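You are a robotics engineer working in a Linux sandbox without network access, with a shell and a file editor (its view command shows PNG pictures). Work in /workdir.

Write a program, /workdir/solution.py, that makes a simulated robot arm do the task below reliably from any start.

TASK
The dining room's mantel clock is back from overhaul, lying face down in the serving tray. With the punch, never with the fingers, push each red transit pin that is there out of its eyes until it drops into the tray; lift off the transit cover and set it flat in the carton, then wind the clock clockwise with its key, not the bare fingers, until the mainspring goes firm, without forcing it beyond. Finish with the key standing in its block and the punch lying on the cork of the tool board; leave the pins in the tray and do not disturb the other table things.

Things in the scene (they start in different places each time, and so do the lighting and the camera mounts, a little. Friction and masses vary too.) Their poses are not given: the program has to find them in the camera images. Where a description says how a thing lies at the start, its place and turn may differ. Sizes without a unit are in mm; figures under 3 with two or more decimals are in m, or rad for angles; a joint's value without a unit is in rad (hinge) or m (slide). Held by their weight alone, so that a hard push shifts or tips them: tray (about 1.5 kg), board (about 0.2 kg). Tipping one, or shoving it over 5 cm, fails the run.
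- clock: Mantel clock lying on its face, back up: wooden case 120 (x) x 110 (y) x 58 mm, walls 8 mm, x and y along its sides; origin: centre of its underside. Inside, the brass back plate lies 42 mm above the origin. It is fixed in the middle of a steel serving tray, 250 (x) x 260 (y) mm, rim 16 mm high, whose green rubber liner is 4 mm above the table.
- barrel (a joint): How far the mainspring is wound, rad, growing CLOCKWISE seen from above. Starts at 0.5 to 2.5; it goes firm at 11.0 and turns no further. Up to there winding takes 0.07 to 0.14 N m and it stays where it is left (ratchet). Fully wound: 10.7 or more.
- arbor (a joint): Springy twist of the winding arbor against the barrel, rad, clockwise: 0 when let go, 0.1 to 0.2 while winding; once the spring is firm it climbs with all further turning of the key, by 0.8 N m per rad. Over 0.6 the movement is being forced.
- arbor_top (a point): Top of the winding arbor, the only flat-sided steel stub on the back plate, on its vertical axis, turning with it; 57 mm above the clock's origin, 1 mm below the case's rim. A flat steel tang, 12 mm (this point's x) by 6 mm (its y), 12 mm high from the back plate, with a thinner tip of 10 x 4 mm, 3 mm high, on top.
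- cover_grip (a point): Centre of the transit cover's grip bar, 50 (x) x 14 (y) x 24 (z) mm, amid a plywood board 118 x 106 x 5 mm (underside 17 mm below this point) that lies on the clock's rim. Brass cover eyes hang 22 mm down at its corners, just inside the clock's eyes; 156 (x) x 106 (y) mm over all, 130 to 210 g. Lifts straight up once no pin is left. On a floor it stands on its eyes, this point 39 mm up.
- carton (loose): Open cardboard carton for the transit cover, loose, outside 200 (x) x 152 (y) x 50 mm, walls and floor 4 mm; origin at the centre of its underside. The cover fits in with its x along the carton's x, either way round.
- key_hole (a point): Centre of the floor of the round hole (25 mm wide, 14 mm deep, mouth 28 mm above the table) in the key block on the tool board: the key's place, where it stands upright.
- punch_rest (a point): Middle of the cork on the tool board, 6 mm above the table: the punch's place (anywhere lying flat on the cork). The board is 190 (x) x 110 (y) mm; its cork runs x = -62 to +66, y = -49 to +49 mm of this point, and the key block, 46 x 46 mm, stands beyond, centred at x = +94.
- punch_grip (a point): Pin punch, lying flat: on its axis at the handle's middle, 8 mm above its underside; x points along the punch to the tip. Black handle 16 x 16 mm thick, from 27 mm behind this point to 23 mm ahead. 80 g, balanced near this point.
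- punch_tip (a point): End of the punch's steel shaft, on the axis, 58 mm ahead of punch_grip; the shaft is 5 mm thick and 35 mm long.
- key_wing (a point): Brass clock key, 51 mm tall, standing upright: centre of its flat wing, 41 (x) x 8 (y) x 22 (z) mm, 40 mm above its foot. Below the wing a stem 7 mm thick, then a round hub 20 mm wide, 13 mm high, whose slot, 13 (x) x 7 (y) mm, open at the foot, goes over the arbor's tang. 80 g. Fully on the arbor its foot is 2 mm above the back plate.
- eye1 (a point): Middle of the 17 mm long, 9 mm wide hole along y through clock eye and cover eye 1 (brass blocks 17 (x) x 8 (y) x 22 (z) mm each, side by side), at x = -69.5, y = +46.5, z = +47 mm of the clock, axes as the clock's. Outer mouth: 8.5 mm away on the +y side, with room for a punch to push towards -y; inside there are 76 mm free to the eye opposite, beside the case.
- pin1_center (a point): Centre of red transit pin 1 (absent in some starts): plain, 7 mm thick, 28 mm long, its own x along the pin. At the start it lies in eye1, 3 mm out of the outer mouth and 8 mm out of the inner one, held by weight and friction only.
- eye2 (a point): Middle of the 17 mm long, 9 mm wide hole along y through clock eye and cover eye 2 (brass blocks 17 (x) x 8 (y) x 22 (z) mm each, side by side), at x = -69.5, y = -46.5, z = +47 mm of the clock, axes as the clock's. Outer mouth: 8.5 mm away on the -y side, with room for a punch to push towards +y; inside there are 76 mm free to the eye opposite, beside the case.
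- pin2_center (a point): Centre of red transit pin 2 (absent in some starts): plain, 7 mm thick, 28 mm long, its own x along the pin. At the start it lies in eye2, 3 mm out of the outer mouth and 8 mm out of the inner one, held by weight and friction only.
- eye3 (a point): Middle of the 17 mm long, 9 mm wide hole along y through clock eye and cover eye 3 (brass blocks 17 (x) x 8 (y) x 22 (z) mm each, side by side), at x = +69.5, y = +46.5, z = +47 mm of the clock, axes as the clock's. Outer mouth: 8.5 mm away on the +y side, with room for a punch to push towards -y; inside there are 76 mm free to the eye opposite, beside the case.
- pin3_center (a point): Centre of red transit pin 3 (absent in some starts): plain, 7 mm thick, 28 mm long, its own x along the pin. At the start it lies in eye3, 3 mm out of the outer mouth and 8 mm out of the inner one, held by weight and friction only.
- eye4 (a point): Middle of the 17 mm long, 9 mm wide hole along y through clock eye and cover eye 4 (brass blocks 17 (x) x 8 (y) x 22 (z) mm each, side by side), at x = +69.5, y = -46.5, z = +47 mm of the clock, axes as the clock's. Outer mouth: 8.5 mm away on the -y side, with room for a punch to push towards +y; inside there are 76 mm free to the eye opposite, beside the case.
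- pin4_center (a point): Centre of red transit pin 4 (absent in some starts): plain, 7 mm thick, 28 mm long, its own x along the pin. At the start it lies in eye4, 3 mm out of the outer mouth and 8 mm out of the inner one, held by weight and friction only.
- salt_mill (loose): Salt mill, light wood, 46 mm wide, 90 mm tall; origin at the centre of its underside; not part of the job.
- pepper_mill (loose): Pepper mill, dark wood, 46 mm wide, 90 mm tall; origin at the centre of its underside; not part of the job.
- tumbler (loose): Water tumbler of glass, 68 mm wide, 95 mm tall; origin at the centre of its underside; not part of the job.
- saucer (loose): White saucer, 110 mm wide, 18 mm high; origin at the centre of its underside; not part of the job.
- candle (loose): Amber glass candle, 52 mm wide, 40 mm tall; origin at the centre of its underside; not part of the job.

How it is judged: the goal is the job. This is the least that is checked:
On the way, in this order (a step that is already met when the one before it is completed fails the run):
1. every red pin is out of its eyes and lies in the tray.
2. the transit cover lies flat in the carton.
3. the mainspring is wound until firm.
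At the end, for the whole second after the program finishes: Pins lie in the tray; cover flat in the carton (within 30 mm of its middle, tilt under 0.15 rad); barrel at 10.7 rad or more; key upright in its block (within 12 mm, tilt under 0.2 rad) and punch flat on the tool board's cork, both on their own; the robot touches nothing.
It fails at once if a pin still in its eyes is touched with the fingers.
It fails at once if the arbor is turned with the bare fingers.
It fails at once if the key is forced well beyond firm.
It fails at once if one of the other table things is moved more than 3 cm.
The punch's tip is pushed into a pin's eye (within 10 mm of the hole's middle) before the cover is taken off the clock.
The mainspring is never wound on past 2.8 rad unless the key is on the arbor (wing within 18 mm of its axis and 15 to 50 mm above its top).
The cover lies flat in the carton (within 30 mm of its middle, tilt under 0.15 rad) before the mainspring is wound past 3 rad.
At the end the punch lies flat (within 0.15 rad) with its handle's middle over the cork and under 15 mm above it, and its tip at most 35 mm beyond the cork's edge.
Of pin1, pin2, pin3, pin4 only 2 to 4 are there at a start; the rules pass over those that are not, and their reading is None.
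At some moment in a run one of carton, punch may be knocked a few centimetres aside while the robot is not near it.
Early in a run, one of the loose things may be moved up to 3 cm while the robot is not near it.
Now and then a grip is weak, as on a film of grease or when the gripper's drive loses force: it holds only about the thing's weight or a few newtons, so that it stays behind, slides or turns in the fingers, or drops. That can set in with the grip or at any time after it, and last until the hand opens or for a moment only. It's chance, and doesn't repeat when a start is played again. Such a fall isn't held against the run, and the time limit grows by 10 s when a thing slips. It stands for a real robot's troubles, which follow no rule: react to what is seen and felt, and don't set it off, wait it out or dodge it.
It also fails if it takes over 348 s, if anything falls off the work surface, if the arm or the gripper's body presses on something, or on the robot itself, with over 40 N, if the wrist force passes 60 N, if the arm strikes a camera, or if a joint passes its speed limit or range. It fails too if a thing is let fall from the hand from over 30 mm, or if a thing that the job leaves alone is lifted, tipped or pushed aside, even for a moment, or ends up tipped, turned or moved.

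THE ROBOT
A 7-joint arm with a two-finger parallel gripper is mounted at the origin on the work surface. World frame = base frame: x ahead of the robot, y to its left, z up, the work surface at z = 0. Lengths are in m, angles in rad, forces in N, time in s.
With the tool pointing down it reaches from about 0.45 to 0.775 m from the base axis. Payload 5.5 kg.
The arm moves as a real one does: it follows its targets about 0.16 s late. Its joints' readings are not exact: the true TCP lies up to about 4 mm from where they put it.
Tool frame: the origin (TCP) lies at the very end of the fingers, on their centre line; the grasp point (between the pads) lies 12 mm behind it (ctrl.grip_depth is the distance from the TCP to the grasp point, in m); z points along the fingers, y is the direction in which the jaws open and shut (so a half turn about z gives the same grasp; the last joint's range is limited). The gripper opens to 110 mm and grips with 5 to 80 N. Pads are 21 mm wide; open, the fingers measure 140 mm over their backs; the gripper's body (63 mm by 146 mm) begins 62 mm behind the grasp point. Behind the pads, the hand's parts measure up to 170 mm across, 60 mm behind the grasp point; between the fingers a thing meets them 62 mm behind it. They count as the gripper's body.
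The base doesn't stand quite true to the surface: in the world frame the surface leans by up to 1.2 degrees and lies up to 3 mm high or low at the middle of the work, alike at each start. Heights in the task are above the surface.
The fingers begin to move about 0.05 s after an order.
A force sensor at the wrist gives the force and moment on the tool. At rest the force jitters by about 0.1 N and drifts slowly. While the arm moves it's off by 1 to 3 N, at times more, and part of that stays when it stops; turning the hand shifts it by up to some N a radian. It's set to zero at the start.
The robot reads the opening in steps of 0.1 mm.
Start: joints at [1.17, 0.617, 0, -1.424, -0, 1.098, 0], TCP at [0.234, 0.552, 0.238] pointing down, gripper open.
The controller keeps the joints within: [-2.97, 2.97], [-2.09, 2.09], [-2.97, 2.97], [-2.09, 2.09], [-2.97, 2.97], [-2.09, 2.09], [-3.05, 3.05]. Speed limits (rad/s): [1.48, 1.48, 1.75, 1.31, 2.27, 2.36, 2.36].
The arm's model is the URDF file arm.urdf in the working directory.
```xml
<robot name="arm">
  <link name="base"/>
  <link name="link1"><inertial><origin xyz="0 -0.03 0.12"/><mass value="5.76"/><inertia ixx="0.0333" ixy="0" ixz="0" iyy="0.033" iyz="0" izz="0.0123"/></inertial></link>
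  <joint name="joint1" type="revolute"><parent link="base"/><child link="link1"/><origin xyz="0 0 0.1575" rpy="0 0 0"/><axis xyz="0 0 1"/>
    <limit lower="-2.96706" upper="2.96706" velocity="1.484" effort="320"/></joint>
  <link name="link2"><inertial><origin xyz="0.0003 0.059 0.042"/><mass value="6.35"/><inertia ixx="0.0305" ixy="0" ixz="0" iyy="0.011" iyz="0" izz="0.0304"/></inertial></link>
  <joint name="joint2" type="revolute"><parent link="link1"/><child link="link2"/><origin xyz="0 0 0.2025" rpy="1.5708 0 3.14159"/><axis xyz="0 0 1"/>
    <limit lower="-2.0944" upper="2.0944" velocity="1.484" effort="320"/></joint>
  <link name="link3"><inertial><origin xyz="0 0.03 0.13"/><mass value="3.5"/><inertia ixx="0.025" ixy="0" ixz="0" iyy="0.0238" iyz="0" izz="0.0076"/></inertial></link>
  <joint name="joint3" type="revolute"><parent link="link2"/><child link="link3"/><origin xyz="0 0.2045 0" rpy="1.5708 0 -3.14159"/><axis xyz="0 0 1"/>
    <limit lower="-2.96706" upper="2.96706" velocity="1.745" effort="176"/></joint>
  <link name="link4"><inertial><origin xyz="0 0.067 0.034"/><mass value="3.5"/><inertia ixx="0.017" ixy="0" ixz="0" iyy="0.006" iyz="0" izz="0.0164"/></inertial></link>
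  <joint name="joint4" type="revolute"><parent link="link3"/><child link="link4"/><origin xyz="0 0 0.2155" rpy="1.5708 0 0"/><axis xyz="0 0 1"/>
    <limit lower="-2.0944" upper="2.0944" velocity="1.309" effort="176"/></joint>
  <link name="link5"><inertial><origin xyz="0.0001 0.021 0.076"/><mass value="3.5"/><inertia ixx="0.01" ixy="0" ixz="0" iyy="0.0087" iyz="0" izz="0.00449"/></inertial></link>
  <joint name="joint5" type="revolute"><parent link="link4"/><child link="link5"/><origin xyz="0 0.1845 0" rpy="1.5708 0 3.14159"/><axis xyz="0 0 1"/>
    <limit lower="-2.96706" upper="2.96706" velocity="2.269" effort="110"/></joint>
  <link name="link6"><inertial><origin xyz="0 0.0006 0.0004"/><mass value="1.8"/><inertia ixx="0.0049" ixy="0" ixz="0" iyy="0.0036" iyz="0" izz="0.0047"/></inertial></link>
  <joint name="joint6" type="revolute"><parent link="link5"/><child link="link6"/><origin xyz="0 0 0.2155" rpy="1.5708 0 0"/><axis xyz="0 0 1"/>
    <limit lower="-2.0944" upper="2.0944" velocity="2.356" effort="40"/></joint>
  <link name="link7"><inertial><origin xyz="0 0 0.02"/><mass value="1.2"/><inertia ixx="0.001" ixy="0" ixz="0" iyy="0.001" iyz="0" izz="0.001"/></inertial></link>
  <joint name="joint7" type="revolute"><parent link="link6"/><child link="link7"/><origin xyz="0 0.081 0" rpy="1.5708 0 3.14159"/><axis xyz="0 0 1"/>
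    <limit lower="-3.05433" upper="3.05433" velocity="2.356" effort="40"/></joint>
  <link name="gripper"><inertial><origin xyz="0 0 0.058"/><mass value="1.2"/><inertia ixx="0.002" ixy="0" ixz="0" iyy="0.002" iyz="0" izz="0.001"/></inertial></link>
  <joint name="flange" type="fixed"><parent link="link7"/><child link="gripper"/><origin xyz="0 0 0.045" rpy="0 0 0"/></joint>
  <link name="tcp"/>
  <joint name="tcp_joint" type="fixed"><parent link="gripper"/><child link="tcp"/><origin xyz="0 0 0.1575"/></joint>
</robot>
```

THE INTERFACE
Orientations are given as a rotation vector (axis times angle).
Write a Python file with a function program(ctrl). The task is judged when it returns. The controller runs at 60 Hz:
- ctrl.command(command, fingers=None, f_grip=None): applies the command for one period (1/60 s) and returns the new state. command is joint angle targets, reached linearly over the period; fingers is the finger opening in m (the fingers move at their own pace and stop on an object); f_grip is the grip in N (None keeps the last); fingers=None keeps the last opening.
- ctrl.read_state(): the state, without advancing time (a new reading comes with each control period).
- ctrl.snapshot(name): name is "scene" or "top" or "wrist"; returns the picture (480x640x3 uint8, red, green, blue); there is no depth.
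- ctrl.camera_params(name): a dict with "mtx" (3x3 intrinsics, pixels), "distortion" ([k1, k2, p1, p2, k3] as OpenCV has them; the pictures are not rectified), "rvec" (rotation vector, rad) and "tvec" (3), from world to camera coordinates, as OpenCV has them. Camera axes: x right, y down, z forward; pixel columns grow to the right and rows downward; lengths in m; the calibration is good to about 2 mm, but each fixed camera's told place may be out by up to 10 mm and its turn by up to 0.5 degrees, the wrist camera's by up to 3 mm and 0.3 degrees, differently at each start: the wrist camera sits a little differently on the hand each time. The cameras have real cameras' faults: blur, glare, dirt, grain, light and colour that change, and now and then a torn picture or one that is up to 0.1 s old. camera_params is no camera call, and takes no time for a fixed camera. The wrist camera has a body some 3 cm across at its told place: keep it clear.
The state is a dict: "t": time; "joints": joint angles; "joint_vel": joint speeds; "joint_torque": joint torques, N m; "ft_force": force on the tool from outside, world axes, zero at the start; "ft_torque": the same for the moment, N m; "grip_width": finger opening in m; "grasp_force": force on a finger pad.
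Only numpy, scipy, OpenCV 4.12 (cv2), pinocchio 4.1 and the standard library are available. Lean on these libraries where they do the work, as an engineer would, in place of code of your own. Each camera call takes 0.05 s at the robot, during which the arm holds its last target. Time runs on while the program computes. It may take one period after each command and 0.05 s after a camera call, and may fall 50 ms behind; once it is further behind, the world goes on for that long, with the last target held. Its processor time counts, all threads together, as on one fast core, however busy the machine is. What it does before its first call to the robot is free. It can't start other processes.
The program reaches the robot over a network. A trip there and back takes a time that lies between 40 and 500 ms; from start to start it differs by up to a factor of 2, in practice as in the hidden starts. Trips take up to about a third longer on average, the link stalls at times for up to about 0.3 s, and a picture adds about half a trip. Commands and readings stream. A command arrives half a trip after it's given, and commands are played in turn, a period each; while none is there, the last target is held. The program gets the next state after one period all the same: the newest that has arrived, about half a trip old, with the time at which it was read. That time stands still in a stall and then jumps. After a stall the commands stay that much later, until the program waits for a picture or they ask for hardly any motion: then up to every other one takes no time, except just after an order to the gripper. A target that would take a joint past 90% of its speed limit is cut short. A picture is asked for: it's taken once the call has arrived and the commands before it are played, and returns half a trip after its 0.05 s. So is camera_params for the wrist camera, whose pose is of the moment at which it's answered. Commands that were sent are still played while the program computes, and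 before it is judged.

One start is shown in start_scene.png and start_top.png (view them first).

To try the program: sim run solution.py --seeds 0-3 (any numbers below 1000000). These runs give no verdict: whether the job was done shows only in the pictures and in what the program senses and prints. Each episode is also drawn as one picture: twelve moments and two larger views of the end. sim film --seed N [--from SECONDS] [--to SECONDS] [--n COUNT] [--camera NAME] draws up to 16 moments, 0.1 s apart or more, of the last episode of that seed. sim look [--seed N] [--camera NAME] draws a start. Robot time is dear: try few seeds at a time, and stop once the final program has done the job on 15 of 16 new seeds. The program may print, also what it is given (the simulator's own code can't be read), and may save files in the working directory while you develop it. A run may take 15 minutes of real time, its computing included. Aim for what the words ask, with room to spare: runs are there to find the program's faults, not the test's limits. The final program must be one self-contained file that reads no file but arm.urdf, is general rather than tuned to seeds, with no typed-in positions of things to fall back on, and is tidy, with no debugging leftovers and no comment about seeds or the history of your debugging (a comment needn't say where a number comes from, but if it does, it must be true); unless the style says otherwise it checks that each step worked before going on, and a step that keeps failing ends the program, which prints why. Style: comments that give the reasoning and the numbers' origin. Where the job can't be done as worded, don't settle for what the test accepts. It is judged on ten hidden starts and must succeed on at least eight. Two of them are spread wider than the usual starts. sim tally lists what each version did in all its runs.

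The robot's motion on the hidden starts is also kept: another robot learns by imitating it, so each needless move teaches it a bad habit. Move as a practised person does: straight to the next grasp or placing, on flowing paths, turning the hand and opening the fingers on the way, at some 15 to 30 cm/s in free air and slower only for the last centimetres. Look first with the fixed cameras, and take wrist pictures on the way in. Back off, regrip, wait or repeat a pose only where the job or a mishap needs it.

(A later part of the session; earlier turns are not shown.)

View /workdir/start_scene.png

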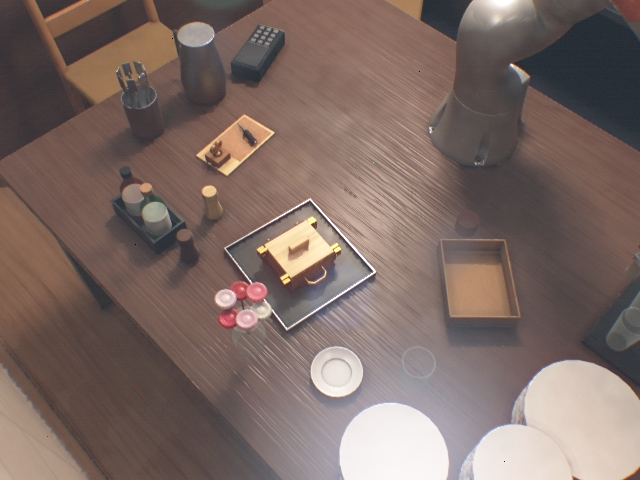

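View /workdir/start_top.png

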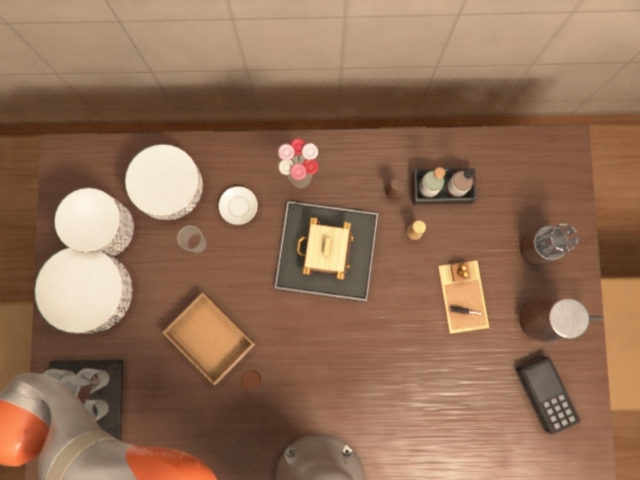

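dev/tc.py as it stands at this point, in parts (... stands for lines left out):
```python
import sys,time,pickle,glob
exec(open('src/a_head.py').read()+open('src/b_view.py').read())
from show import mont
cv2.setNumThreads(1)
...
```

```bash
cd /workdir/dev; python3 - <<'E'
def sub(f,a,b):
    s=open(f).read(); assert a in s,(f,a); open(f,'w').write(s.replace(a,b))
# hidden parts of a picture must not match patterns
sub('src/b_view.py','''        points = apply(T, grid(xs, ys, [0.0])).reshape(len(xs), len(ys), 3)
        return sample(self.image, self.project(points), border=cv2.BORDER_REPLICATE)


def sample(image, pixels, mode=cv2.INTER_LINEAR, border=cv2.BORDER_CONSTANT):
    return cv2.remap(image, pixels.astype(np.float32), None, mode, borderMode=border)
''','''        pixels = self.project(apply(T, grid(xs, ys, [0.0])).reshape(len(xs), len(ys), 3))
        plan, free = sample(self.image, pixels), sample(self.free, pixels, cv2.INTER_NEAREST) > 0
        if free.any():
            plan[~free] = plan[free].mean(0)
        return plan


def sample(image, pixels, mode=cv2.INTER_LINEAR):
    return cv2.remap(image, pixels.astype(np.float32), None, mode)
''')
sub('src/b_view.py','''def best_match(scores, xs, ys, yaws):
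    k, i, j = np.unravel_index(scores.argmax(), scores.shape)
    return np.array([xs[i], ys[j], yaws[k]]), float(scores[k, i, j])
''','''def peak(scores, xs, ys, yaws):
    k, i, j = np.unravel_index(scores.argmax(), scores.shape)
    return placed((xs[i], ys[j], 0), yaws[k]), float(scores[k, i, j])


def match(view, T, pattern, xs, ys, yaws=(0.0,)):
    """The frame, within T, in which a pattern fits best, and its correlation there."""
    return peak(correlate(view, T, pattern, xs, ys, yaws), xs, ys, yaws)
''')
sub('src/b_view.py','match, total, squares','product, total, squares');sub('src/b_view.py','score += match /','score += product /')
sub('src/b_view.py','"""(x, y, yaw) and score of a thing within the arm\'s reach, away from the places in taken.','"""The frame on the table of a thing within the arm\'s reach, away from the frames in taken.')
s=open('src/b_view.py').read();a=s.index('    for x, y, _ in taken')
s=s[:a]+'''    for T in taken:
        scores[:, np.hypot(X - T[0, 3], Y - T[1, 3]) < 0.15] = -1
    rough, _ = peak(scores, xs, ys, yaws)
    near = span(0.012, 0.003)
    return rough @ match(views[0], views[0].told @ rough, pattern, near, near, span(0.14, 0.02))[0]

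'''
s=s.replace('''(-45, 62, -12, 12, 1.0), (-27, 23, -7.5, 7.5, 0.0), (23, 58, -2.5, 2.5, 0.3)])
''','''(-45, 62, -12, 12, 1.0), (-27, 23, -7.5, 7.5, 0.0), (23, 58, -2.5, 2.5, 0.3)])
PUNCH_ON_LINER_PATTERN = Pattern(8, (BRIGHT,), [
    (-35, 64, -12, 12, 0.35), (-27, 23, -7.5, 7.5, 0.0), (23, 58, -2.5, 2.5, 1.0)])
COVER_PATTERN = Pattern(0, (YELLOW, BRIGHT), [
    (-90, 90, -70, 70, 0.0), (-59, 59, -53, 53, 1.0), (-78, 78, 38, 46, 1.0), (-78, 78, -46, -38, 1.0)])
HALF_TURN = np.arange(0, np.pi, np.pi / 16)
FULL_TURN = np.arange(0, 2 * np.pi, np.pi / 18)
''')
open('src/b_view.py','w').write(s)
sub('src/a_head.py','''def yaw_of(T):''','''def at(T, x=0.0, y=0.0, z=0.0, yaw=0.0):
    """Frame T shifted (mm) along its own axes, then turned."""
    return T @ placed(mm(x, y, z), yaw)


def yaw_of(T):''')
sub('src/a_head.py','''def span(half''','''def seen_from(frame, T):
    """The origin of T in a frame, in mm."""
    return (inverse(frame) @ T)[:3, 3] / MM


def span(half''')
sub('src/c_outline.py','PUNCH_PARTS = [(cylinder(0, -26, 23, 7.6), BLACK_ON_CORK), (cylinder(0, 23, 58, 2.5), GREY_ON_CORK)]\n','')
sub('src/c_outline.py','''def contrast(''','''def visible(view, T, outline):
    return outline[view.shows(in_picture(view, T, outline)[0])]


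def contrast(''')
s=open('src/d_scene.py').read();a=s.index('    def update(')
s=s[:a]+'''    def update(self, view, outline, frame, start, needed):
        """Take in the edges of an outline at frame(x), if the needed share of them is found."""
        x, P, share = adjust(view, outline, frame, self.x, self.P, start, focal=lambda x: x[self.FOCAL])
        if share >= needed:
            self.x, self.P = x, P
        return share >= needed

    def see_fingers(self, view):
        """Calibrate the camera's mount on the fingers; the first time they must be searched for."""
        outline, start, T = finger_outline(view.opening), self.x.copy(), self.hand_in_camera()
        if not self.fingers_seen:
            found, _ = search(view, T, outline, MM * grid(span(4, 0.5), span(4, 0.5), span(3, 1)), blur=1)
            start[self.MOUNT][:3] -= MM * seen_from(T, found)
        self.fingers_seen |= self.update(view, outline, self.hand_in_camera, start, 0.55)

    def see(self, view, name, outline, reach=0.0, turn=0.0):
        """Find a thing within reach (m) and turn (rad) of where it is thought to be."""
        zoomed, block = self.zoom(view), self.THINGS[name]
        T = self.in_camera(view, name)
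        if reach:
            shifts = span(reach, max(2 * MM, reach / 14))
            rough = crisp(zoomed, T, outline, 5)
            T, _ = search(zoomed, T, rough[::2], grid(shifts, shifts, [0]), span(turn, 0.05), 3)
            T, _ = search(zoomed, T, rough, MM * grid(span(4, 1), span(4, 1), span(8, 4)), span(0.04, 0.02))
        outline = visible(zoomed, T, crisp(zoomed, T, outline))
        start, world = self.x.copy(), inverse(self.world_in_camera(view)) @ T
        start[block] = *world[:3, 3], start[block][3] + wrap(yaw_of(world) - start[block][3])
        # It may have slid, and the arm's own error changes a little from pose to pose.
        self.P[block, block] += np.diag([max(reach, 0.4 * MM)] * 2 + [0.2 * MM, max(turn, 0.003)]) ** 2
        return len(outline) >= 20 and self.update(view, outline, lambda x: self.in_camera(view, name, x), start, 0.55)

    def ground(self, T):
        """Frame T set down on whatever lies below it: the board, the tray's liner or the table."""
        board, clock = self.pose("board"), self.pose("clock")
        (x, y, _), (u, v, _) = seen_from(board, T), seen_from(clock, T)
        if abs(x - 25) < 95 and abs(y) < 55:
            floor = board
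        elif abs(u) < 125 and abs(v) < 130:
            floor = clock
        else:
            floor = at(board, z=-6) if np.hypot(x, y) < np.hypot(u, v) else at(clock, z=-4)
        return at(floor, *seen_from(floor, T)[:2], 0, yaw_of(T) - yaw_of(floor))

'''
s=s.replace('fingers_known','fingers_seen')
a=s.index('    def loosen');b=s.index('    def pose(');s=s[:a]+s[b:]
s=s.replace('''def place(self, name, x, y, z, yaw):''','''def place(self, name, T):''').replace('= x, y, z, yaw\n        self.P[block, :]','= *T[:3, 3], yaw_of(T)\n        self.P[block, :]')
open('src/d_scene.py','w').write(s)
s=open('src/c_outline.py').read();a=s.index('def adjust(')
s=s[:a]+'''def adjust(view, outline, frame, mean, covariance, start=None, focal=lambda x: 0.0):
    """Fit parameters x, with a Gaussian prior, so that the outline at frame(x) lies on edges.

    Returns x, its covariance, and the share of the points that found an edge
    within a pixel.  Each point counts as good to one pixel only, since
    neighbours share their errors.  Light bleeds into dark, so one more unknown,
    of about 0.3 pixel, shifts all edges towards their dark side.
    """
    x = np.r_[mean if start is None else start, 0.0]
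    mean, n = np.r_[mean, 0.0], len(mean)
    prior = np.zeros((n + 1, n + 1))
    prior[:n, :n], prior[n, n] = inverse(covariance), 1 / 0.3 ** 2
    polarity = np.sign(outline[:, CHANNEL] @ BRIGHT)

    def misfit(x):
        pixels = view.project(apply(frame(x[:n]), outline[:, AT]), focal(x))
        return np.sum((pixels - found) * normals, 1) + x[n] * polarity

    for reach in (4, 2.5, 2):
        found, normals, weights = find_edges(view, frame(x[:n]), outline, reach, focal(x))
        errors = misfit(x)
        slopes = np.array([misfit(x + 1e-5 * d) - errors for d in np.eye(n + 1)]).T / 1e-5
        step = np.zeros(n + 1)
        for scale in (reach, reach / 2, reach / 3, reach / 3):
            weighted = slopes.T * (weights / (1 + ((errors + slopes @ step) / scale) ** 2))
            information = weighted @ slopes + prior
            step = -np.linalg.solve(information, weighted @ errors + prior @ (x - mean))
        x += step
    return x[:n], inverse(information)[:n, :n], float(np.mean((abs(misfit(x)) < 1) & (weights > 0.25)))


def refine(view, T, outline, doubt):
    """The small motion, in its own frame, that brings an outline at T onto edges; and the share found.

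    doubt holds the standard deviations of its three shifts (mm) and three turns (rad).
    """
    if len(outline) < 10:
        return np.eye(4), 0.0
    deviations = np.r_[mm(*doubt[:3]), doubt[3:]] + 1e-6
    x, _, share = adjust(view, outline, lambda x: T @ rigid(x[:3], x[3:]), np.zeros(6), np.diag(deviations ** 2))
    return rigid(x[:3], x[3:]), share

'''
open('src/c_outline.py','w').write(s)

s=open('src/c_parts.py').read();a=s.index('def measure_wheel');b=s.index('def find_arbor')
wheel=s[a:b].replace(', share, fit\n',', share\n')
s='''
# ---------------------------------------------------------------- small parts
# Sizes that the task's description lacks (the punch's collar, the key's round
# lobes, the ratchet wheel) were read off wrist pictures.

PUNCH_PARTS = [(cylinder(0, -26, 23, 7.6), BLACK_ON_CORK), (cylinder(0, 23, 58, 2.5), GREY_ON_CORK)]
# Held, the black handle is lost against the liner; the shaft and the bright collar still show.
HELD_PUNCH = np.vstack([edge((31, 2.5 * s, 0), (58, 2.5 * s, 0), (0, s, 0), ANY, step=2.5) for s in (1, -1)]
                       + [edge((58, -2.5, -1.5), (58, 2.5, -1.5), (1, 0, 0), ANY, step=0.8),
                          edge((23, -3.5, 4.7), (23, 3.5, 4.7), (-1, 0, 0), BRIGHT, step=1)])
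# The key's frame is at its wing's centre.
KEY_WING = [(cylinder(1, -4, 4, 11, (x, 0)), ANY) for x in (-9.5, 9.5)]
KEY_HUB = [(cylinder(2, -40, -29, 10), WARM)]
KEY_PLACE = (94, 0, 48)     # on the board: hole floor 14 + wing centre 40 - cork 6
# From the side brass mirrors the wood around it; only the tops of the lobes are reliably yellow.
WING_PATTERN = Pattern(9, ((-0.45, 1.0, -0.55), YELLOW), [(-19, 19, -11, 11, 0.0), (-17, 17, -4, 4, 1.0)])
# The tang stands in the middle of a steel ratchet wheel and points at one of its teeth.
WHEEL_RADIUS, WHEEL_HEIGHT, WHEEL_TEETH = 17.8, 43.5, 20
WHEEL_PATTERN = Pattern(WHEEL_HEIGHT, (YELLOW,), [
    (-23, 23, -23, 23, 1.0), (-17, 17, -8, 8, 0.0), (-13, 13, -13, 13, 0.0), (-8, 8, -17, 17, 0.0)])


def find_punch(view, surface, reach, patterns=(PUNCH_PATTERN,)):
    """The frame, within a surface (given in the camera's frame), of the punch lying on it; and a score."""
    xs, ys = (span(half, 0.002) for half in reach)
    rough, score = max((match(view, surface, pattern, xs, ys, FULL_TURN) for pattern in patterns),
                       key=lambda found: found[1])
    return at(rough, z=8), score


def measure_punch(view, T):
    outline = visible(view, T, silhouette(view, T, PUNCH_PARTS))
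    return refine(view, T, outline, (3, 3, 0, 0, 0, 0.1))


def measure_held(view, T, outline, doubt):
    """How a held thing sits, as a motion from frame T; and the share of its edges found.

    The fingers centre it between them, so it is searched for along its x only.
    """
    found, _ = search(view, T, outline, MM * grid(span(12, 0.4), span(0.8, 0.4), [0]), blur=1)
    rough = rigid(mm(seen_from(T, found)[0], 0, 0))
    motion, share = refine(view, T @ rough, outline, doubt)
    return rough @ motion, share


def find_wing(view, T):
    """The turn of a key that stands upright at T, and a score."""
    near = span(0.002, 0.001)
    found, score = match(view, T, WING_PATTERN, near, near, np.arange(0, np.pi, np.pi / 60))
    return yaw_of(found), score


def pin_redness(view, clock, eye):
    """How much redder the place of a pin's inner end (y = 30 to 38) is than the gap just beyond it."""
    sx, sy = eye
    pin, gap = (sample(view.image, view.project(apply(clock, MM * grid(
        sx * (70 + span(2.5, 0.5)), sy * (y + span(1.2, 0.4)), [48])))[None])[0].mean(0) for y in (32.2, 26.5))
    return float((pin - gap) @ (1, -1, 0))


'''+wheel+'''def find_arbor(view, clock):
    """The arbor's frame in the clock's, and how well each of the ten ways it may point suits the picture."""
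    rough, _ = match(view, clock, WHEEL_PATTERN, span(0.04, 0.001), span(0.036, 0.001))
    centre, tooth, share = measure_wheel(view, clock, rough[:2, 3])
    if share < 0.5:
        return None
    # Averaged along the right direction, the tang's long edges stay sharp.
    yaws, steps = tooth + np.arange(WHEEL_TEETH // 2) * 2 * np.pi / WHEEL_TEETH, span(0.0045, 0.0003)
    sharpness = np.array([np.sum(np.diff(
        view.plan(clock @ placed((*centre, 55.5 * MM), yaw), steps, steps).mean(0) @ BRIGHT) ** 2) for yaw in yaws])
    return centre, yaws, sharpness / sharpness.max()

'''
open('src/c_parts.py','w').write(s)

s=open('src/e_arm.py').read()
s=s.replace('''TWIST_LIMIT = 2.98 ''','''TRAVEL = 140                            # mm: at this TCP height the key's foot clears the tumbler by 15
TWIST_LIMIT = 2.98 ''')
s=s.replace('''class Arm:''','''def between(A, B, share):
    """The hand pose a share of the way from A to B.

    Joint 7 cannot pass its limit, so it decides the way round.  Long moves
    swing round the base, which keeps them within the arm's reach.
    """
    a, b = complex(*A[:2, 3]), complex(*B[:2, 3])
    xy = a * (b / a) ** share if abs(b - a) > 0.3 else a + share * (b - a)
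    start, end = (np.r_[T[2, 3], np.clip(twist_for(T), -TWIST_LIMIT, TWIST_LIMIT), tilt_of(T)] for T in (A, B))
    z, twist, *tilt = start + share * (end - start)
    return placed((xy.real, xy.imag, z), np.angle(xy) - twist, tilt)


def raised(T, height):
    result = T.copy()
    result[2, 3] = height * MM
    return result


class Arm:''')
a=s.index('    def plan(');b=s.index('    def brake(')
s=s[:a]+'''    def plan(self, legs, ease):
        """Joint targets, one per period, along legs (hand pose, speed[, turning speed]).

        Each leg is timed at constant speed; averaging over `ease` seconds then
        rounds the corners, the start and the stop.
        """
        offsets = self.scene.x[Scene.JOINTS]
        knots, times, here = [self.target + offsets], [0.0], self.aim()
        for goal, speed, *spin in legs:
            limits = np.r_[JOINT_SPEEDS[:6], spin or JOINT_SPEEDS[6]]
            pieces = max(np.linalg.norm(seen_from(here, goal)) / 15, abs(twist_for(goal) - twist_for(here)) / 0.2)
            last = here
            for share in np.linspace(0, 1, 2 + int(pieces))[1:]:
                pose = between(here, goal, share)
                knots.append(self.kinematics.solve(pose, knots[-1]))
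                times.append(times[-1] + max(np.linalg.norm(pose[:3, 3] - last[:3, 3]) / speed,
                                             np.max(abs(knots[-1] - knots[-2]) / limits), 1e-4))
                last = pose
            here = last
        kernel = np.hanning(round(ease / PERIOD) + 2)[1:-1]
        ticks = PERIOD * np.arange(2 - len(kernel), times[-1] / PERIOD + len(kernel))
        return np.array([np.convolve(np.interp(ticks, times, joint), kernel / kernel.sum(), "valid")
                         for joint in np.transpose(knots)]).T - offsets

    def move(self, *legs, guard=None, hold=None, ease=0.45):
        """Follow legs to their end (True), or until guard() is true (False), pausing while hold() is.

        A guarded move keeps watching until the arm, which runs late, has caught up.
        """
        path, index = self.plan(legs, ease), 0
        for _ in range(len(path) + 600):
            if index >= len(path) and (not guard or index > len(path) + 60 or self.arrived()):
                return True
            if hold and hold():
                self.send(self.target)
            else:
                self.send(path[min(index, len(path) - 1)])
                index += 1
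            if guard and guard():
                return False
            if self.lost():
                self.brake(path[min(index, len(path)) - 1:])
                raise Slipped("it left the fingers")
        raise Failure("the arm does not follow its targets")

    def arch(self, goal, height=TRAVEL, rise=0):
        """Legs straight up by rise, then to goal without dipping below height (mm) on the way."""
        start = at(self.aim(), z=rise)
        length = np.linalg.norm(goal[:2, 3] - start[:2, 3])
        legs = [(start, NEAR)] if rise else []
        for T, end in ((start, 0), (goal, 1)):
            climb = height * MM - T[2, 3]
            if climb > 0 and length > 0.1:
                legs.append((raised(between(start, goal, abs(end - min(0.35, 0.5 * climb / length))), height), FAST))
        return legs + [(goal, FAST)]

    def lower(self, goal, clear, via=()):
        """Come straight down on goal from clear (mm) above it.

        Returns 0, or how far short (mm) something stopped the hand, which then eases off it.
        """
        legs = (*via, (at(goal, z=clear), FAST), (at(goal, z=12), NEAR), (goal, SLOW))
        pressed = self.resistance(goal[:3, 2], 8)       # well over the sensor's 3 N error in motion
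        if self.move(*legs, guard=pressed):
            return 0.0
        touch = self.hand()
        self.move((at(touch, z=1), FAST), ease=0.1)
        return max(seen_from(goal, touch)[2], 0.0)

    def easiest(self, poses):
        """Of equally good hand poses, the one within joint 7's range that needs the least twist."""
        now = twist_for(self.aim())
        return min(poses, key=lambda T: abs(twist_for(T) - now) + 9 * (abs(twist_for(T)) > TWIST_LIMIT - 0.15))

    def either_way(self, T):
        return self.easiest((T, at(T, yaw=np.pi)))

'''+s[b:]
a=s.index('    def settle(');b=s.index('    def plan(')
s=s[:a]+'''    def arrived(self):
        return abs(self.state["joints"] - self.target).max() < 8e-4     # about half a millimetre

'''+s[b:]
a=s.index('    def shift(');b=s.index('    def resistance(');s=s[:a]+s[b:]
s=s.replace('''    def lost(self):''','''    def side_load(self, limit):
        """A guard: a sideways force at the fingertips has grown by limit (N) from now.

        It is read from the moment, which is far quieter than the force; the sensor
        is about 0.2 m above the fingertips.
        """
        before = self.mean("ft_torque", 10)[:2]
        return lambda: np.linalg.norm(self.mean("ft_torque", 3)[:2] - before) / 0.2 > limit

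    def lost(self):''')
s=s.replace('''    def fixed_view(''','''    def observe(self, what, read, hidden=()):
        """read(view)'s answer for a wrist picture; a picture may be spoilt, so there are three tries."""
        for _ in range(3):
            answer = read(self.look(hidden))
            if answer is not None and answer is not False:
                return answer
        raise NotSeen(f"cannot make out {what}")

    def fixed_view(''')
s=s.replace('''class Slipped(''','''class NotSeen(Failure):
    """A thing is not where it was looked for."""


class Slipped(''')
open('src/e_arm.py','w').write(s)
E
cat > src/f_job.py <<'E'

# ---------------------------------------------------------------- the job

TRIES = 4
EYES = [(sx, sy) for sx in (1, -1) for sy in (1, -1)]       # signs of x and y in the clock's frame
PUNCH_GRIP = 5          # mm from the TCP up to the punch's axis: the fingertips stay 3 mm off the cork
COVER_GRIP = 67         # mm from the clock's origin up to the TCP: 4 mm above the cover's board
COVER_STANDING = 31     # mm from a floor up to the TCP when the cover stands on it: 39 - 8
KEY_GRIP = 11           # mm from the TCP up to the wing's centre: the pads cover the whole wing
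KEY_SEATED = 44         # mm from the clock's origin up to the foot of the key when it is fully on


class Job:
    def __init__(self, ctrl):
        self.arm = Arm(ctrl)
        self.scene = self.arm.scene
        self.pins = set(EYES)       # eyes that may still hold a pin
        self.way_out = []           # legs that take the punch out of an eye, to begin the next move with
        self.turned = 0.0           # rad of winding so far; never less than the barrel has really turned

    def run(self):
        self.survey()
        self.unpin(look_first=True)
        self.uncover()
        self.wind_clock()
        self.tidy_punch()

    # ------------------------------------------------------------ first look

    def survey(self):
        """Rough poses from the fixed cameras."""
        views = [self.arm.fixed_view(name) for name in ("top", "scene")]
        self.arm.look()
        top = views[0]
        clock = locate(views, TRAY_PATTERN, HALF_TURN)
        carton = locate(views, CARTON_PATTERN, HALF_TURN, [clock])
        middle = locate(views, BOARD_PATTERN, HALF_TURN, [clock, carton])

        def plausibility(board):    # the key block at one end, the punch within the cork
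            near = span(0.006, 0.002)
            return match(top, top.told @ at(board, 94), BLOCK_PATTERN, near, near)[1] \
                + 2 * find_punch(top, top.told @ board, (0.036, 0.046))[1]

        board = max((at(at(middle, z=6, yaw=turn), -25) for turn in (0, np.pi)), key=plausibility)
        for name, T in (("clock", at(clock, z=4)), ("carton", carton), ("board", board)):
            self.scene.place(name, T)
        self.top_clock, self.top_carton = clock, carton
        self.punch = board @ find_punch(top, top.told @ board, (0.06, 0.05))[0]
        self.key_turn = None

    def see_board(self, view):
        """Find the board, and the first time which way round it lies and how the key is turned."""
        scene = self.scene
        if self.key_turn is not None:
            return scene.see(view, "board", np.vstack([BOARD, CORK, BLOCK]), 0.015, 0.05)
        if not scene.see(view, "board", BOARD, 0.035, 0.1):
            return False
        zoomed, board = scene.zoom(view), scene.in_camera(view, "board")
        as_is, reverse = (search(zoomed, T, np.vstack([CORK, BLOCK]), MM * grid(span(1, 1), span(1, 1), [0]))[1]
                          for T in (board, at(board, 50, yaw=np.pi)))
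        if reverse > as_is + 0.05:
            scene.place("board", at(scene.pose("board"), 50, yaw=np.pi))
            return self.see_board(view)
        self.key_turn, _ = find_wing(zoomed, at(board, *KEY_PLACE))
        return True

    # ------------------------------------------------------------ the punch

    def see_punch(self, view, near, reach):
        """The frame of the punch lying within reach (m) of a place, or None."""
        scene = self.scene
        zoomed, world = scene.zoom(view), scene.world_in_camera(view)
        floor, clock = scene.ground(near), scene.pose("clock")
        by_tray = np.abs(seen_from(clock, near)[:2]).max() < 130 + reach / MM and reach > 0.1
        found, score = find_punch(zoomed, world @ floor, (reach, reach),
                                  (PUNCH_PATTERN, PUNCH_ON_LINER_PATTERN) if by_tray else (PUNCH_PATTERN,))
        if score < 0.45:
            return None
        punch = at(scene.ground(floor @ found), z=8)
        motion, share = measure_punch(zoomed, world @ punch)
        return punch @ motion if share > 0.3 else punch

    def take_punch(self):
        """Grip the punch with its tip towards the wrist camera, where the tip can be watched."""
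        arm, scene = self.arm, self.scene
        for _ in range(TRIES):
            board, ground = scene.pose("board"), scene.ground(self.punch)
            by_board = np.linalg.norm(seen_from(board, ground)[:2]) < 130
            # The first picture of the board should show all of it.
            spot = at(board, 15, yaw=yaw_of(ground) - yaw_of(board)) if self.key_turn is None else ground
            arm.open(0.032)
            arm.move(*arm.arch(at(spot, -40, 0, 110), rise=40 * (arm.aim()[2, 3] < 0.1)))
            self.punch = arm.observe("the punch", lambda view: (not by_board or self.see_board(view))
                                     and self.see_punch(view, self.punch, 0.08))
            grip = at(self.punch, z=-PUNCH_GRIP)
            if by_board:        # a finger may come down on the board even if the punch lies beside it
                x, y, z = seen_from(scene.pose("board"), grip)
                if abs(x - 25) < 95 + 28 and abs(y) < 55 + 28:
                    grip = at(grip, z=max(0, 2.5 - z))
            # Joint 7 falls 0.16 rad short of a full circle; the closing fingers turn the punch by the rest.
            if arm.lower(grip, 65) < 5 and arm.grasp(0.016, 40):
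                self.held, self.held_x = rigid(mm(0, 0, PUNCH_GRIP + seen_from(arm.hand(), grip)[2])), None
                return
        raise Failure("cannot pick up the punch")

    def check_punch(self, view):
        """Measure the held punch.  Seen from above, a dipped tip looks like a small slide, so
        after any slide its height is unknown and it must be gripped anew."""
        scene, gripped = self.scene, rigid(self.held[:3, 3] * (0, 0, 1))
        motion, share = measure_held(scene.zoom(view), scene.hand_in_camera() @ gripped, HELD_PUNCH,
                                     (1, 0.2, 0, 0, 0, 0.02))
        if share < 0.5:
            return False
        x = motion[0, 3] / MM
        self.held = gripped @ motion
        if abs(x) > 3 if self.held_x is None else abs(x - self.held_x) > 1.2:
            raise Slipped("the punch has moved in the fingers")
        self.held_x = x if self.held_x is None else self.held_x
        return True

    def lay_punch(self):
        """Lay the punch along the middle of the cork, where a knock is least likely to push it off."""
        arm, board = self.arm, self.scene.pose("board")
        rest = arm.easiest([at(at(board, 2, 0, 8.7, turn), -15) @ inverse(self.held) for turn in (0, np.pi)])
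        legs, self.way_out = self.way_out or [(at(arm.aim(), z=30), NEAR)], []
        short = arm.lower(rest, 65, arm.arch(at(rest, z=75), after=legs))
        if short > 25:
            raise Failure("something is in the way on the cork")
        arm.release(0.034)
        self.punch = rest @ self.held

    def recover_punch(self):
        """After a slip: lay the punch down if it is still held, else find where it has fallen."""
        arm = self.arm
        try:
            if not arm.lost():
                return self.lay_punch()
        except Slipped:
            pass
        self.punch = self.look_for("the punch", lambda view, spot: self.see_punch(view, spot, 0.13))

    def look_for(self, what, read):
        """Look down from high up on the place where a thing left the fingers, and then around it."""
        arm = self.arm
        spot, legs, self.way_out = self.scene.ground(arm.lost_at), self.way_out, []
        arm.open(0.05)
        for dx, dy in ((0, 0), (0, 120), (0, -120), (100, 0), (-100, 0)):
            place = at(spot, dx, dy)
            arm.move(*legs, (at(place, -35, 0, 190), FAST))
            legs = []
            answer = read(arm.look(), place)
            if answer is not None:
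                return answer
        raise Failure(f"{what} has dropped and cannot be found")

    def punch_on_cork(self):
        board = self.scene.pose("board")
        (x, y, _), (u, v, _) = seen_from(board, self.punch), seen_from(board, at(self.punch, 58))
        return abs(x - 2) < 64 - 8 and abs(y) < 49 - 8 and abs(u - 2) < 64 + 15 and abs(v) < 49 + 15

    def tidy_punch(self):
        """Put the punch back if it has been knocked off the cork."""
        for _ in range(TRIES):
            if self.punch_on_cork():
                return
            self.take_punch()
            try:
                self.lay_punch()
                self.arm.move((at(self.arm.aim(), z=70), 0.2))
                self.punch = self.arm.observe("the punch", lambda view: self.see_punch(view, self.punch, 0.05))
            except Slipped:
                self.recover_punch()
        raise Failure("the punch does not stay on the cork")

    # ------------------------------------------------------------ the pins

    def unpin(self, look_first):
        """Take the punch, empty the eyes in self.pins and lay the punch back."""
        for _ in range(TRIES + 1):
            self.take_punch()
            try:
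                self.push_pins(look_first)
                return self.lay_punch()
            except Slipped:
                self.recover_punch()
                if not self.pins:
                    return
        raise Failure("the pins cannot be pushed out")

    def punch_pose(self, eye, gap, lift=0.0):
        """Hand pose with the punch on an eye's axis, its tip gap (mm) outside the outer mouth."""
        sx, sy = eye
        punch = at(self.scene.pose("clock"), 69.5 * sx, (55 + gap + 58) * sy, 47 + lift, -sy * np.pi / 2)
        tip = punch @ rigid(mm(58, 0, 0))
        return tip @ rigid(-apply(self.held, mm(58, 0, 0)))

    def see_clock(self, reach, turn=0.0):
        """A picture, with the punch in hand, in which both the clock and the punch were found."""
        def read(view):
            return view if self.check_punch(view) and self.scene.see(view, "clock", COVERED_CLOCK, reach, turn) \
                else None
        return self.arm.observe("the clock or the punch", read, [apply(self.held, part) for part, _ in PUNCH_PARTS])

    def redness(self, view, eye):
        return pin_redness(self.scene.zoom(view), self.scene.in_camera(view, "clock"), eye)

    def push_pins(self, look_first):
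        arm, scene = self.arm, self.scene
        clock = scene.pose("clock")
        side = int(np.sign(seen_from(clock, arm.aim())[1]))
        arm.move(*arm.arch(at(clock, 0, 75 * side, 130, -side * np.pi / 2), rise=30))
        view = self.see_clock(0.035, 0.1)
        if look_first:      # a shaded pin gives as little as 0.05 from up here, the bare liner about 0
            self.pins = {eye for eye in self.pins if self.redness(view, eye) > 0.02}
        while self.pins:
            here = arm.aim()
            eye = min(self.pins, key=lambda eye: (eye[1] != side, np.linalg.norm(seen_from(here, self.punch_pose(eye, 11)))))
            ready, legs = self.punch_pose(eye, 11), self.way_out
            if legs and eye[1] == side:     # sideways, in a low bow over the clock's carrying handle
                legs = legs[:1] + [(at(between(legs[0][0], ready, 0.5), -4, 0, 15), FAST)]
            else:                           # over the cover's grip bar, whose top is 91 mm up
                legs = arm.arch(at(ready, -6, 0, 45), 120, after=legs)
            self.way_out, side = [], eye[1]
            arm.move(*legs, (ready, 0.2))
            self.push_pin(eye)
            self.pins.remove(eye)

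    def push_pin(self, eye):
        """From just outside an eye, push its pin out if it has one."""
        arm = self.arm
        # The shaft has 2 mm of play each way and its height is the least certain.
        for attempt, lift in enumerate((0, 2.5, -2.5)):
            self.plan_way_out(eye)
            view = self.see_clock(0.012 if attempt else 0.004)
            if attempt == 0 and self.redness(view, eye) < 0.06:     # from here a pin gives 0.19 or more
                return
            # The pin slides with next to no force, the whole tray with about 3 N.  The tip goes
            # 7 mm beyond the 17 mm hole, which leaves the pin nothing to hang on.
            if arm.move((self.punch_pose(eye, 6, lift), SLOW), (self.punch_pose(eye, -3, lift), 0.02),
                        (self.punch_pose(eye, -24, lift), SLOW), guard=arm.side_load(1.8), ease=0.25):
                return self.plan_way_out(eye, lift)
            arm.move((self.punch_pose(eye, 11, lift), NEAR), ease=0.25)
        raise Slipped("the punch does not enter the eye")

    def plan_way_out(self, eye, lift=0.0):
        """Straight back until the tip is well clear, since the corner is rounded; then up."""
        out = self.punch_pose(eye, 22, lift)
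        self.way_out = [(out, NEAR), (at(out, z=45), FAST)]

    # ------------------------------------------------------------ the cover

    def uncover(self):
        """Move the cover from the clock into the carton."""
        cover = None        # its frame once it has left its seat; the clock's while it sits there
        for attempt in range(TRIES + 1):
            try:
                if cover is not None:
                    self.take_loose_cover(cover)
                elif not self.take_cover(trust_pictures=attempt == 0):
                    self.unpin(look_first=False)
                    continue
                cover = self.set_cover_down()
                if self.in_carton(cover):
                    return
            except Slipped:
                cover = self.look_for("the cover", self.see_loose_cover)
                if self.in_carton(cover):
                    return
        raise Failure("cannot get the cover to lie flat in the carton")

    def take_cover(self, trust_pictures):
        """Grip the cover and lift it off.  Returns False, with self.pins set, if a pin still holds it."""
        arm, scene = self.arm, self.scene
        grip = arm.either_way(at(scene.pose("clock"), z=COVER_GRIP))
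        arm.open(0.034)
        arm.move(*arm.arch(at(grip, -60, 0, 65), rise=45))
        view = arm.observe("the clock", lambda view: scene.see(view, "clock", COVERED_CLOCK, 0.008) and view)
        self.pins = {eye for eye in EYES if self.redness(view, eye) > 0.08 and trust_pictures}
        if self.pins:
            return False
        self.follow_carton()
        grip = arm.either_way(at(scene.pose("clock"), z=COVER_GRIP))
        if arm.lower(grip, 35) > 5:
            raise Failure("the fingers cannot get down to the cover's grip bar")
        # The cover weighs 2 N at most; a pin would lift a side of the tray, some 7 N more.
        tugged = arm.resistance(-grip[:3, 2], 6.5)
        if not arm.grasp(0.014, 25):
            raise Failure("the cover's grip bar is not between the fingers")
        self.held = rigid(mm(0, 0, -COVER_GRIP))
        if self.carry_cover([(at(grip, z=10), 0.03), (at(grip, z=50), NEAR)],
                            lambda: seen_from(grip, arm.hand())[2] < 10 and tugged()):
            return True
        arm.move((grip, SLOW), ease=0.2)
        arm.release(0.034)
        self.pins = set(EYES)
        return False

    def follow_carton(self):
        """The carton may have been knocked.  The top camera's error is known by now from the clock."""
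        top, near = self.arm.fixed_view("top"), span(0.1, 0.004)
        found, score = match(top, top.told @ self.top_carton, CARTON_PATTERN, near, near, span(0.6, 0.06))
        if score > 0.55:
            self.top_carton = self.top_carton @ found
        clock = self.scene.pose("clock")
        error = rigid((clock - self.top_clock)[:3, 3] * (1, 1, 0))
        self.scene.place("carton", self.scene.ground(error @ self.top_carton))

    def cover_rest(self):
        """Hand pose that has the cover 1 mm above the middle of the carton's 4 mm floor."""
        return self.arm.either_way(at(self.scene.pose("carton"), z=4 + COVER_STANDING + 1))

    def carry_cover(self, lift, stuck=None):
        """Lift the cover and carry it to where the carton's far end shows beyond it."""
        arm = self.arm
        return arm.move(*arm.arch(at(self.cover_rest(), 10, 0, 140), 165, after=lift), guard=stuck)

    def see_carton(self):
        arm, scene = self.arm, self.scene
        hulls = [box(-59, 59, -53, 53, 58, 63)] + [box(-78, 78, 38 * s, 46 * s, 36, 63) for s in (1, -1)]
        return arm.observe("the carton", lambda view: scene.see(view, "carton", CARTON, 0.05, 0.3) and view,
                           [apply(self.held, hull) for hull in hulls])

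    def set_cover_down(self):
        """Lower the cover into the carton and let go; returns its frame as then seen."""
        arm, scene = self.arm, self.scene
        try:
            self.see_carton()
        except NotSeen:     # knocked meanwhile: get out of the top camera's way and look again
            arm.move((raised(between(arm.aim(), arm.either_way(scene.pose("clock")), 1), 175), FAST))
            arm.wait(0.2)
            self.follow_carton()
            self.carry_cover([])
            self.see_carton()
        # Its eyes pass the rim when the hand is 45 mm from the end.
        if arm.lower(self.cover_rest(), 65) > 25:
            raise Failure("the cover does not go into the carton")
        arm.release(0.034)
        expected = arm.aim() @ self.held
        try:
            return arm.observe("the cover", lambda view: self.measure_cover(view, expected, 0.008))
        except NotSeen:
            arm.lost_at = arm.aim()
            arm.move((at(arm.aim(), z=60), NEAR))
            raise Slipped("the cover is not where it was let go") from None

    def measure_cover(self, view, rough, reach):
        """The cover's frame (as the clock's when it is seated) near a rough one, or None."""
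        zoomed, world = self.scene.zoom(view), self.scene.world_in_camera(view)
        T = world @ rough
        shifts = grid(span(reach, reach / 8), span(reach, reach / 8), span(reach, reach / 2))
        T, _ = search(zoomed, T, visible(zoomed, T, COVER), shifts, span(0.06, 0.03), 2)
        for _ in range(3):
            motion, share = refine(zoomed, at(T, z=63), moved(rigid(mm(0, 0, -63)), visible(zoomed, T, COVER)),
                                   (4, 4, 4, 0.05, 0.05, 0.05))
            T = at(at(T, z=63) @ motion, z=-63)
        return inverse(world) @ T if share > 0.55 else None

    def see_loose_cover(self, view, spot):
        """The frame of the cover dropped near a spot, level or leaning on something; or None."""
        zoomed, world, near = self.scene.zoom(view), self.scene.world_in_camera(view), span(0.12, 0.004)
        # Standing on the table its top is 27 mm up, on the carton's rim or the clock some 50 more.
        levels = [at(spot, z=height) for height in (30, 55, 80)]
        found = [(*match(zoomed, world @ level, COVER_PATTERN, near, near, HALF_TURN), level) for level in levels]
        for T, _, level in sorted(found, key=lambda item: -item[1]):
            for lean in ((0, 0), (0.25, 0), (-0.25, 0), (0, 0.25), (0, -0.25)):
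                cover = self.measure_cover(view, at(level @ T @ placed(tilt=lean), z=-63), 0.012)
                if cover is not None:
                    return cover
        return None

    def take_loose_cover(self, cover):
        arm = self.arm
        grip = arm.either_way(at(cover, z=COVER_GRIP))
        arm.open(0.04)
        arm.move(*arm.arch(at(grip, -40, 0, 70)))
        cover = arm.observe("the cover", lambda view: self.measure_cover(view, cover, 0.012))
        grip = arm.either_way(at(cover, z=COVER_GRIP + 2))
        short = arm.lower(grip, 40)
        if short > 10 or not arm.grasp(0.014, 25):
            arm.lost_at = arm.aim()
            arm.release(0.04)
            arm.move((at(arm.aim(), z=50), NEAR))
            raise Slipped("the cover's grip bar was missed")
        self.held = rigid(mm(0, 0, -COVER_GRIP - 2 - short))
        self.carry_cover([(rigid(mm(0, 0, 50)) @ grip, NEAR)])

    def in_carton(self, cover):
        """Standing on the carton's floor (its eyes end 36 mm above its frame) and level."""
        carton = self.scene.pose("carton")
        x, y, z = seen_from(carton, at(cover, z=36))
        return abs(x) < 22 and abs(y) < 22 and z < 4 + 8 and cover[:3, 2] @ carton[:3, 2] > np.cos(0.1)

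    # ------------------------------------------------------------ the key

    def wind_clock(self):
        arm, scene = self.arm, self.scene
        # On the way to the key, look at the tang, so that the hand can arrive turned to it.
        clock = scene.pose("clock")
        passing = between(arm.aim(), arm.either_way(self.key_in_block()), 0.5)
        arm.move(*arm.arch(at(at(clock, z=110, yaw=yaw_of(passing) - yaw_of(clock)), -70), rise=55))
        self.tang_votes = []
        arm.observe("the arbor", self.see_arbor)
        self.take_key()
        self.fit_key()
        self.wind()
        self.return_key()

    def see_arbor(self, view):
        """Place the arbor; of the ten ways the tang may point, take the best over all pictures."""
        found = find_arbor(self.scene.zoom(view), self.scene.in_camera(view, "clock"))
        if found is None:
            return False
        centre, yaws, sharpness = found
        self.tang_votes.append((yaws, sharpness))
        totals = sum(votes[abs(wrap(seen - yaws[:, None], np.pi)).argmin(1)] for seen, votes in self.tang_votes)
        self.tang_ways = yaws[np.argsort(-totals)]
        self.arbor = placed((*centre, 0), self.tang_ways[0])
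        return True

    def key_in_block(self):
        return at(self.scene.pose("board"), *KEY_PLACE, self.key_turn)

    def take_key(self):
        arm, scene = self.arm, self.scene
        for attempt in range(TRIES):
            grip = arm.either_way(at(self.key_in_block(), z=-KEY_GRIP))
            arm.open(0.03)
            arm.move(*arm.arch(at(grip, -60, 0, 72), rise=30 * (attempt > 0)))
            view = arm.observe("the tool board", lambda view: self.see_board(view) and view)
            self.key_turn, _ = find_wing(scene.zoom(view), at(scene.in_camera(view, "board"), *KEY_PLACE))
            grip = arm.either_way(at(self.key_in_block(), z=-KEY_GRIP))
            if arm.lower(grip, 40) < 5 and arm.grasp(0.008, 30):
                self.held = rigid(mm(0, 0, KEY_GRIP + seen_from(arm.hand(), grip)[2]))
                try:
                    return arm.move(*arm.arch(at(self.key_pose(80), -85), rise=30))
                except Slipped:
                    if seen_from(grip, arm.lost_at)[2] > 45:
                        raise Failure("the key has dropped on its way to the clock") from None
        raise Failure("cannot pick up the key")

    def key_pose(self, foot, dx=0.0, dy=0.0):
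        """Hand pose with the key in line with the tang, its foot (mm) above the clock's origin.

        Of the two ways round, the one that leaves joint 7 the longer first stroke is taken.
        """
        poses = [at(at(self.scene.pose("clock") @ self.arbor, z=foot + 40, yaw=turn), dx, dy) @ inverse(self.held)
                 for turn in (0, np.pi)]
        if self.arm.holding is not None and abs(seen_from(poses[0], self.arm.aim())[:2]).max() < 95:
            return min(poses, key=lambda T: abs(twist_for(T) - twist_for(self.arm.aim())))
        return min(poses, key=lambda T: twist_for(T) + 9 * (twist_for(T) < 0.25 - TWIST_LIMIT))

    def check_key(self, view):
        """Measure the held key by its hub, which shows against the liner."""
        scene = self.scene
        zoomed, gripped = scene.zoom(view), rigid(self.held[:3, 3] * (0, 0, 1))
        T = scene.hand_in_camera() @ gripped
        hub = silhouette(zoomed, T, KEY_HUB, 1.5)
        motion, share = measure_held(zoomed, T, visible(zoomed, T, hub), (1, 0.2, 0, 0, 0, 0))
        if share < 0.5:
            return
        x = motion[0, 3] / MM
        # A key that has slid down seems to have moved forward, by 0.5 mm for each mm.
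        self.held = at(gripped, z=-x / 0.5) if x > 2 else gripped @ motion

    def fit_key(self):
        """Set the key on the tang: the slot takes the tang's tip 1.5 mm off centre, its shoulder 0.5 mm."""
        arm = self.arm
        offsets = [(0, 0), (0, 0), (0.9, 0), (-0.9, 0), (0, 0.8), (0, -0.8), (0, 0), (0, 0)]
        for attempt, (dx, dy) in enumerate(offsets):
            if attempt in (0, 1, 6, 7):
                if attempt:
                    arm.move((self.key_pose(75), NEAR), (at(self.key_pose(80), -85), FAST))
                arm.observe("the arbor", lambda view: self.check_key(view) or self.see_arbor(view))
                if attempt >= 6:    # the tang may point at a neighbouring tooth after all
                    self.arbor = placed(self.arbor[:3, 3], self.tang_ways[attempt - 5])
                arm.move((self.key_pose(72, dx, dy), 0.2), (self.key_pose(60, dx, dy), SLOW), ease=0.35)
            else:
                arm.move((self.key_pose(59, dx, dy), SLOW), ease=0.2)
            # The tip's top is at 57 and the shoulder at 54.  A touch is felt some 0.4 s late,
            # so the key passes them at 7 mm/s.
            seat = self.key_pose(KEY_SEATED + 1, dx, dy)
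            if arm.move((self.key_pose(52, dx, dy), 0.007), (seat, 0.02), guard=arm.resistance(seat[:3, 2], 6), ease=0.2):
                return
            touch = arm.hand()
            arm.move((at(touch, z=1), NEAR), ease=0.1)
            if seen_from(seat, touch)[2] < 4:       # past the shoulder: on
                return
        raise Failure("the key does not go on the arbor")

    def turning(self, angle, spin):
        """Legs that turn the hand clockwise by angle about the key's axis."""
        key = self.arm.aim() @ self.held
        return [(at(key, yaw=-part) @ inverse(self.held), NEAR, spin)
                for part in np.linspace(0, angle, 2 + int(abs(angle) / 0.4))[1:]]

    def wind(self):
        """Wind in strokes as long as joint 7 allows, until the spring is felt to be firm."""
        arm = self.arm
        up = arm.aim()[:3, 2]
        zero = arm.mean("ft_torque", 10) @ up

        def torque():
            return arm.mean("ft_torque") @ up - zero

        def prised():       # a weak grip lets the wing lever the fingers apart
            return arm.state["grip_width"] > arm.holding + 1.5 * MM

        def outrun():       # should the link stall, stay within 0.2 rad of what has been felt
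            return self.turned + arm.target[6] - start > 8.4 and arm.target[6] - arm.state["joints"][6] > 0.2

        for _ in range(10):
            start = arm.target[6]
            room = TWIST_LIMIT - 0.02 - twist_for(arm.aim())
            # The barrel starts at 2.5 at most and goes firm at 11, so 8 rad can be wound briskly.
            brisk = np.clip(8.0 - self.turned, 0, room)
            legs = self.turning(room, 0.4)
            count = round(len(legs) * brisk / room)
            legs = [(T, speed, 1.6) for T, speed, _ in legs[:count]] + legs[count:]
            # Winding takes 0.14 N m at most, and forcing begins at 0.48 N m (0.6 rad of twist).
            arm.move(*legs, guard=lambda: torque() > 0.2 or prised(), hold=outrun, ease=0.3)
            slipped, felt = prised(), arm.state["joints"][6]
            if slipped:
                felt = next((state["joints"][6] for state in reversed(arm.recent)
                             if state["grip_width"] < arm.holding + 0.3 * MM), start)
            elif torque() > 0.2:
                arm.move(*self.turning(felt + 0.05 - arm.target[6], 1.0), ease=0.1)
                arm.wait(0.35)
            # Let go, the arbor springs back by its twist, 1 rad for 0.8 N m.
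            twist = 0.1 if slipped else np.clip(torque() / 0.8, 0, 0.45)
            back = arm.target[6] - felt + twist if slipped else twist
            self.turned += arm.target[6] - start - back
            if not slipped and torque() > 0.19 and self.turned > 7.5:
                return arm.move(*self.turning(-back - 0.03, 1.0), ease=0.25)
            if self.turned > 14:
                break
            arm.release(0.054)      # the 41 mm wing passes between the fingers
            half_turn = np.pi * (twist_for(arm.aim()) - back - np.pi > -TWIST_LIMIT)
            arm.move(*self.turning(-back - half_turn, 1.65), ease=0.35)
            arm.wait(0.2)
            zero = arm.mean("ft_torque", 10) @ up
            self.regrip_key()
        raise Failure("the mainspring does not go firm")

    def regrip_key(self):
        """Grip the key where it stands on the arbor."""
        arm = self.arm
        axis = seen_from(self.scene.pose("clock"), arm.aim())[2]
        depth = KEY_SEATED + 40 - axis
        if abs(depth - KEY_GRIP) > 3:
            arm.move((at(arm.aim(), z=depth - KEY_GRIP), SLOW), ease=0.25)
            arm.wait(0.2)
            depth = KEY_GRIP
        self.held[2, 3] = depth * MM
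        if not arm.grasp(0.008, 30):
            raise Failure("the key's wing is not between the fingers")

    def return_key(self):
        arm, scene = self.arm, self.scene

        def rest():     # 1 mm above the hole's floor, the camera turned so that it sees the cork too
            return arm.easiest([at(scene.pose("board"), 94, 0, KEY_PLACE[2] + 1, turn) @ inverse(self.held)
                                for turn in np.pi * np.arange(0.5, 1.6, 0.125)])

        for _ in range(TRIES):
            seat = arm.aim()
            try:
                arm.move(*arm.arch(at(rest(), z=75), after=[(at(seat, z=14), SLOW), (at(seat, z=40), NEAR)]))
                break
            except Slipped:
                if seen_from(seat, arm.lost_at)[2] > 45:
                    raise Failure("the key has dropped on its way back") from None
                arm.release(0.03)
                arm.lower(seat, 30)
                self.regrip_key()
        else:
            raise Failure("the key does not come off the arbor")
        hub = [apply(self.held, KEY_HUB[0][0])]
        view = arm.observe("the tool board", lambda view: self.see_board(view) and view, hub)
        # A knock happens only while the robot is away, so what is seen now holds to the end.
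        punch = self.see_punch(view, at(scene.pose("board"), 2), 0.11)
        if arm.lower(rest(), 35) > 10:      # the hole is 14 mm deep
            raise Failure("the key does not go into its block")
        arm.release(0.03)
        key = arm.aim() @ self.held
        arm.move((at(arm.aim(), z=30), NEAR), (at(arm.aim(), -30, 0, 72), FAST))
        view = arm.observe("the key standing in its block", lambda view: find_wing(
            scene.zoom(view), scene.world_in_camera(view) @ key)[1] > 0.25 and view)
        if punch is None:
            punch = self.see_punch(view, at(scene.pose("board"), 2), 0.11)
        if punch is None:
            arm.lost_at = self.punch
            punch = self.look_for("the punch", lambda view, spot: self.see_punch(view, spot, 0.13))
        self.punch = punch


def program(ctrl):
    cv2.setNumThreads(1)    # computing time is counted over all threads
    try:
        Job(ctrl).run()
        print("Done: pins in the tray, cover in the carton, clock wound, key and punch put back.")
    except Failure as reason:
        print("Stopped:", reason)
E
python3 - <<'E'
def sub(f,a,b):
    s=open(f).read(); assert a in s,(f,a); open(f,'w').write(s.replace(a,b))
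sub('src/e_arm.py','''    def arch(self, goal, height=TRAVEL, rise=0):
        """Legs straight up by rise, then to goal without dipping below height (mm) on the way."""
        start = at(self.aim(), z=rise)
        length = np.linalg.norm(goal[:2, 3] - start[:2, 3])
        legs = [(start, NEAR)] if rise else []
''','''    def arch(self, goal, height=TRAVEL, rise=0, after=()):
        """Legs to goal that keep to height (mm) on the way, after a straight rise (mm) or given legs."""
        legs = [(at(self.aim(), z=rise), NEAR)] if rise else list(after)
        start = legs[-1][0] if legs else self.aim()
        length = np.linalg.norm(goal[:2, 3] - start[:2, 3])
''')
sub('src/e_arm.py','''                self.brake(path''','''                self.lost_at = self.hand()
                self.brake(path''')
sub('src/e_arm.py','''        self.wrist_params =''','''        self.lost_at = None     # the hand's pose when a thing last left it
        self.wrist_params =''')
sub('src/e_arm.py','''class Slipped(Exception):''','''class Slipped(Failure):''')
sub('rec.py',"for _n in ('see','see_fingers'): _trace(Scene,_n)\n_trace(Arm,'grasp')","""for _n in ('see',): _trace(Scene,_n)
_trace(Arm,'grasp');_trace(Arm,'lower')
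_adj=adjust
def adjust(*a,**k):
    r=_adj(*a,**k)
    if r[2]<.7: _LOG['notes'].append('         low share %.2f of %d'%(r[2],len(a[1])))
    return r""")
sub('rec.py',"getattr(Job,'_quiet',())","('punch_pose','key_pose','cover_rest','turning','key_in_block','redness','plan_way_out','see_board','see_clock','check_punch')")
sub('rec.py',"by=f.f_back.f_code.co_name","by=(f.f_back.f_back if f.f_back.f_code.co_name=='observe' else f.f_back).f_code.co_name")
sub('rec.py',"    if isinstance(r,np.ndarray): return str(r.round(4)) if r.size<9 else '.'","    if isinstance(r,np.ndarray): return str(r.round(4 if r.size<9 else 2)).replace('\\n','') if r.size<11 else '.'")
sub('lib.py','fingers_known','fingers_seen')
E
./go.sh - 3; python3 notes.py 3
```

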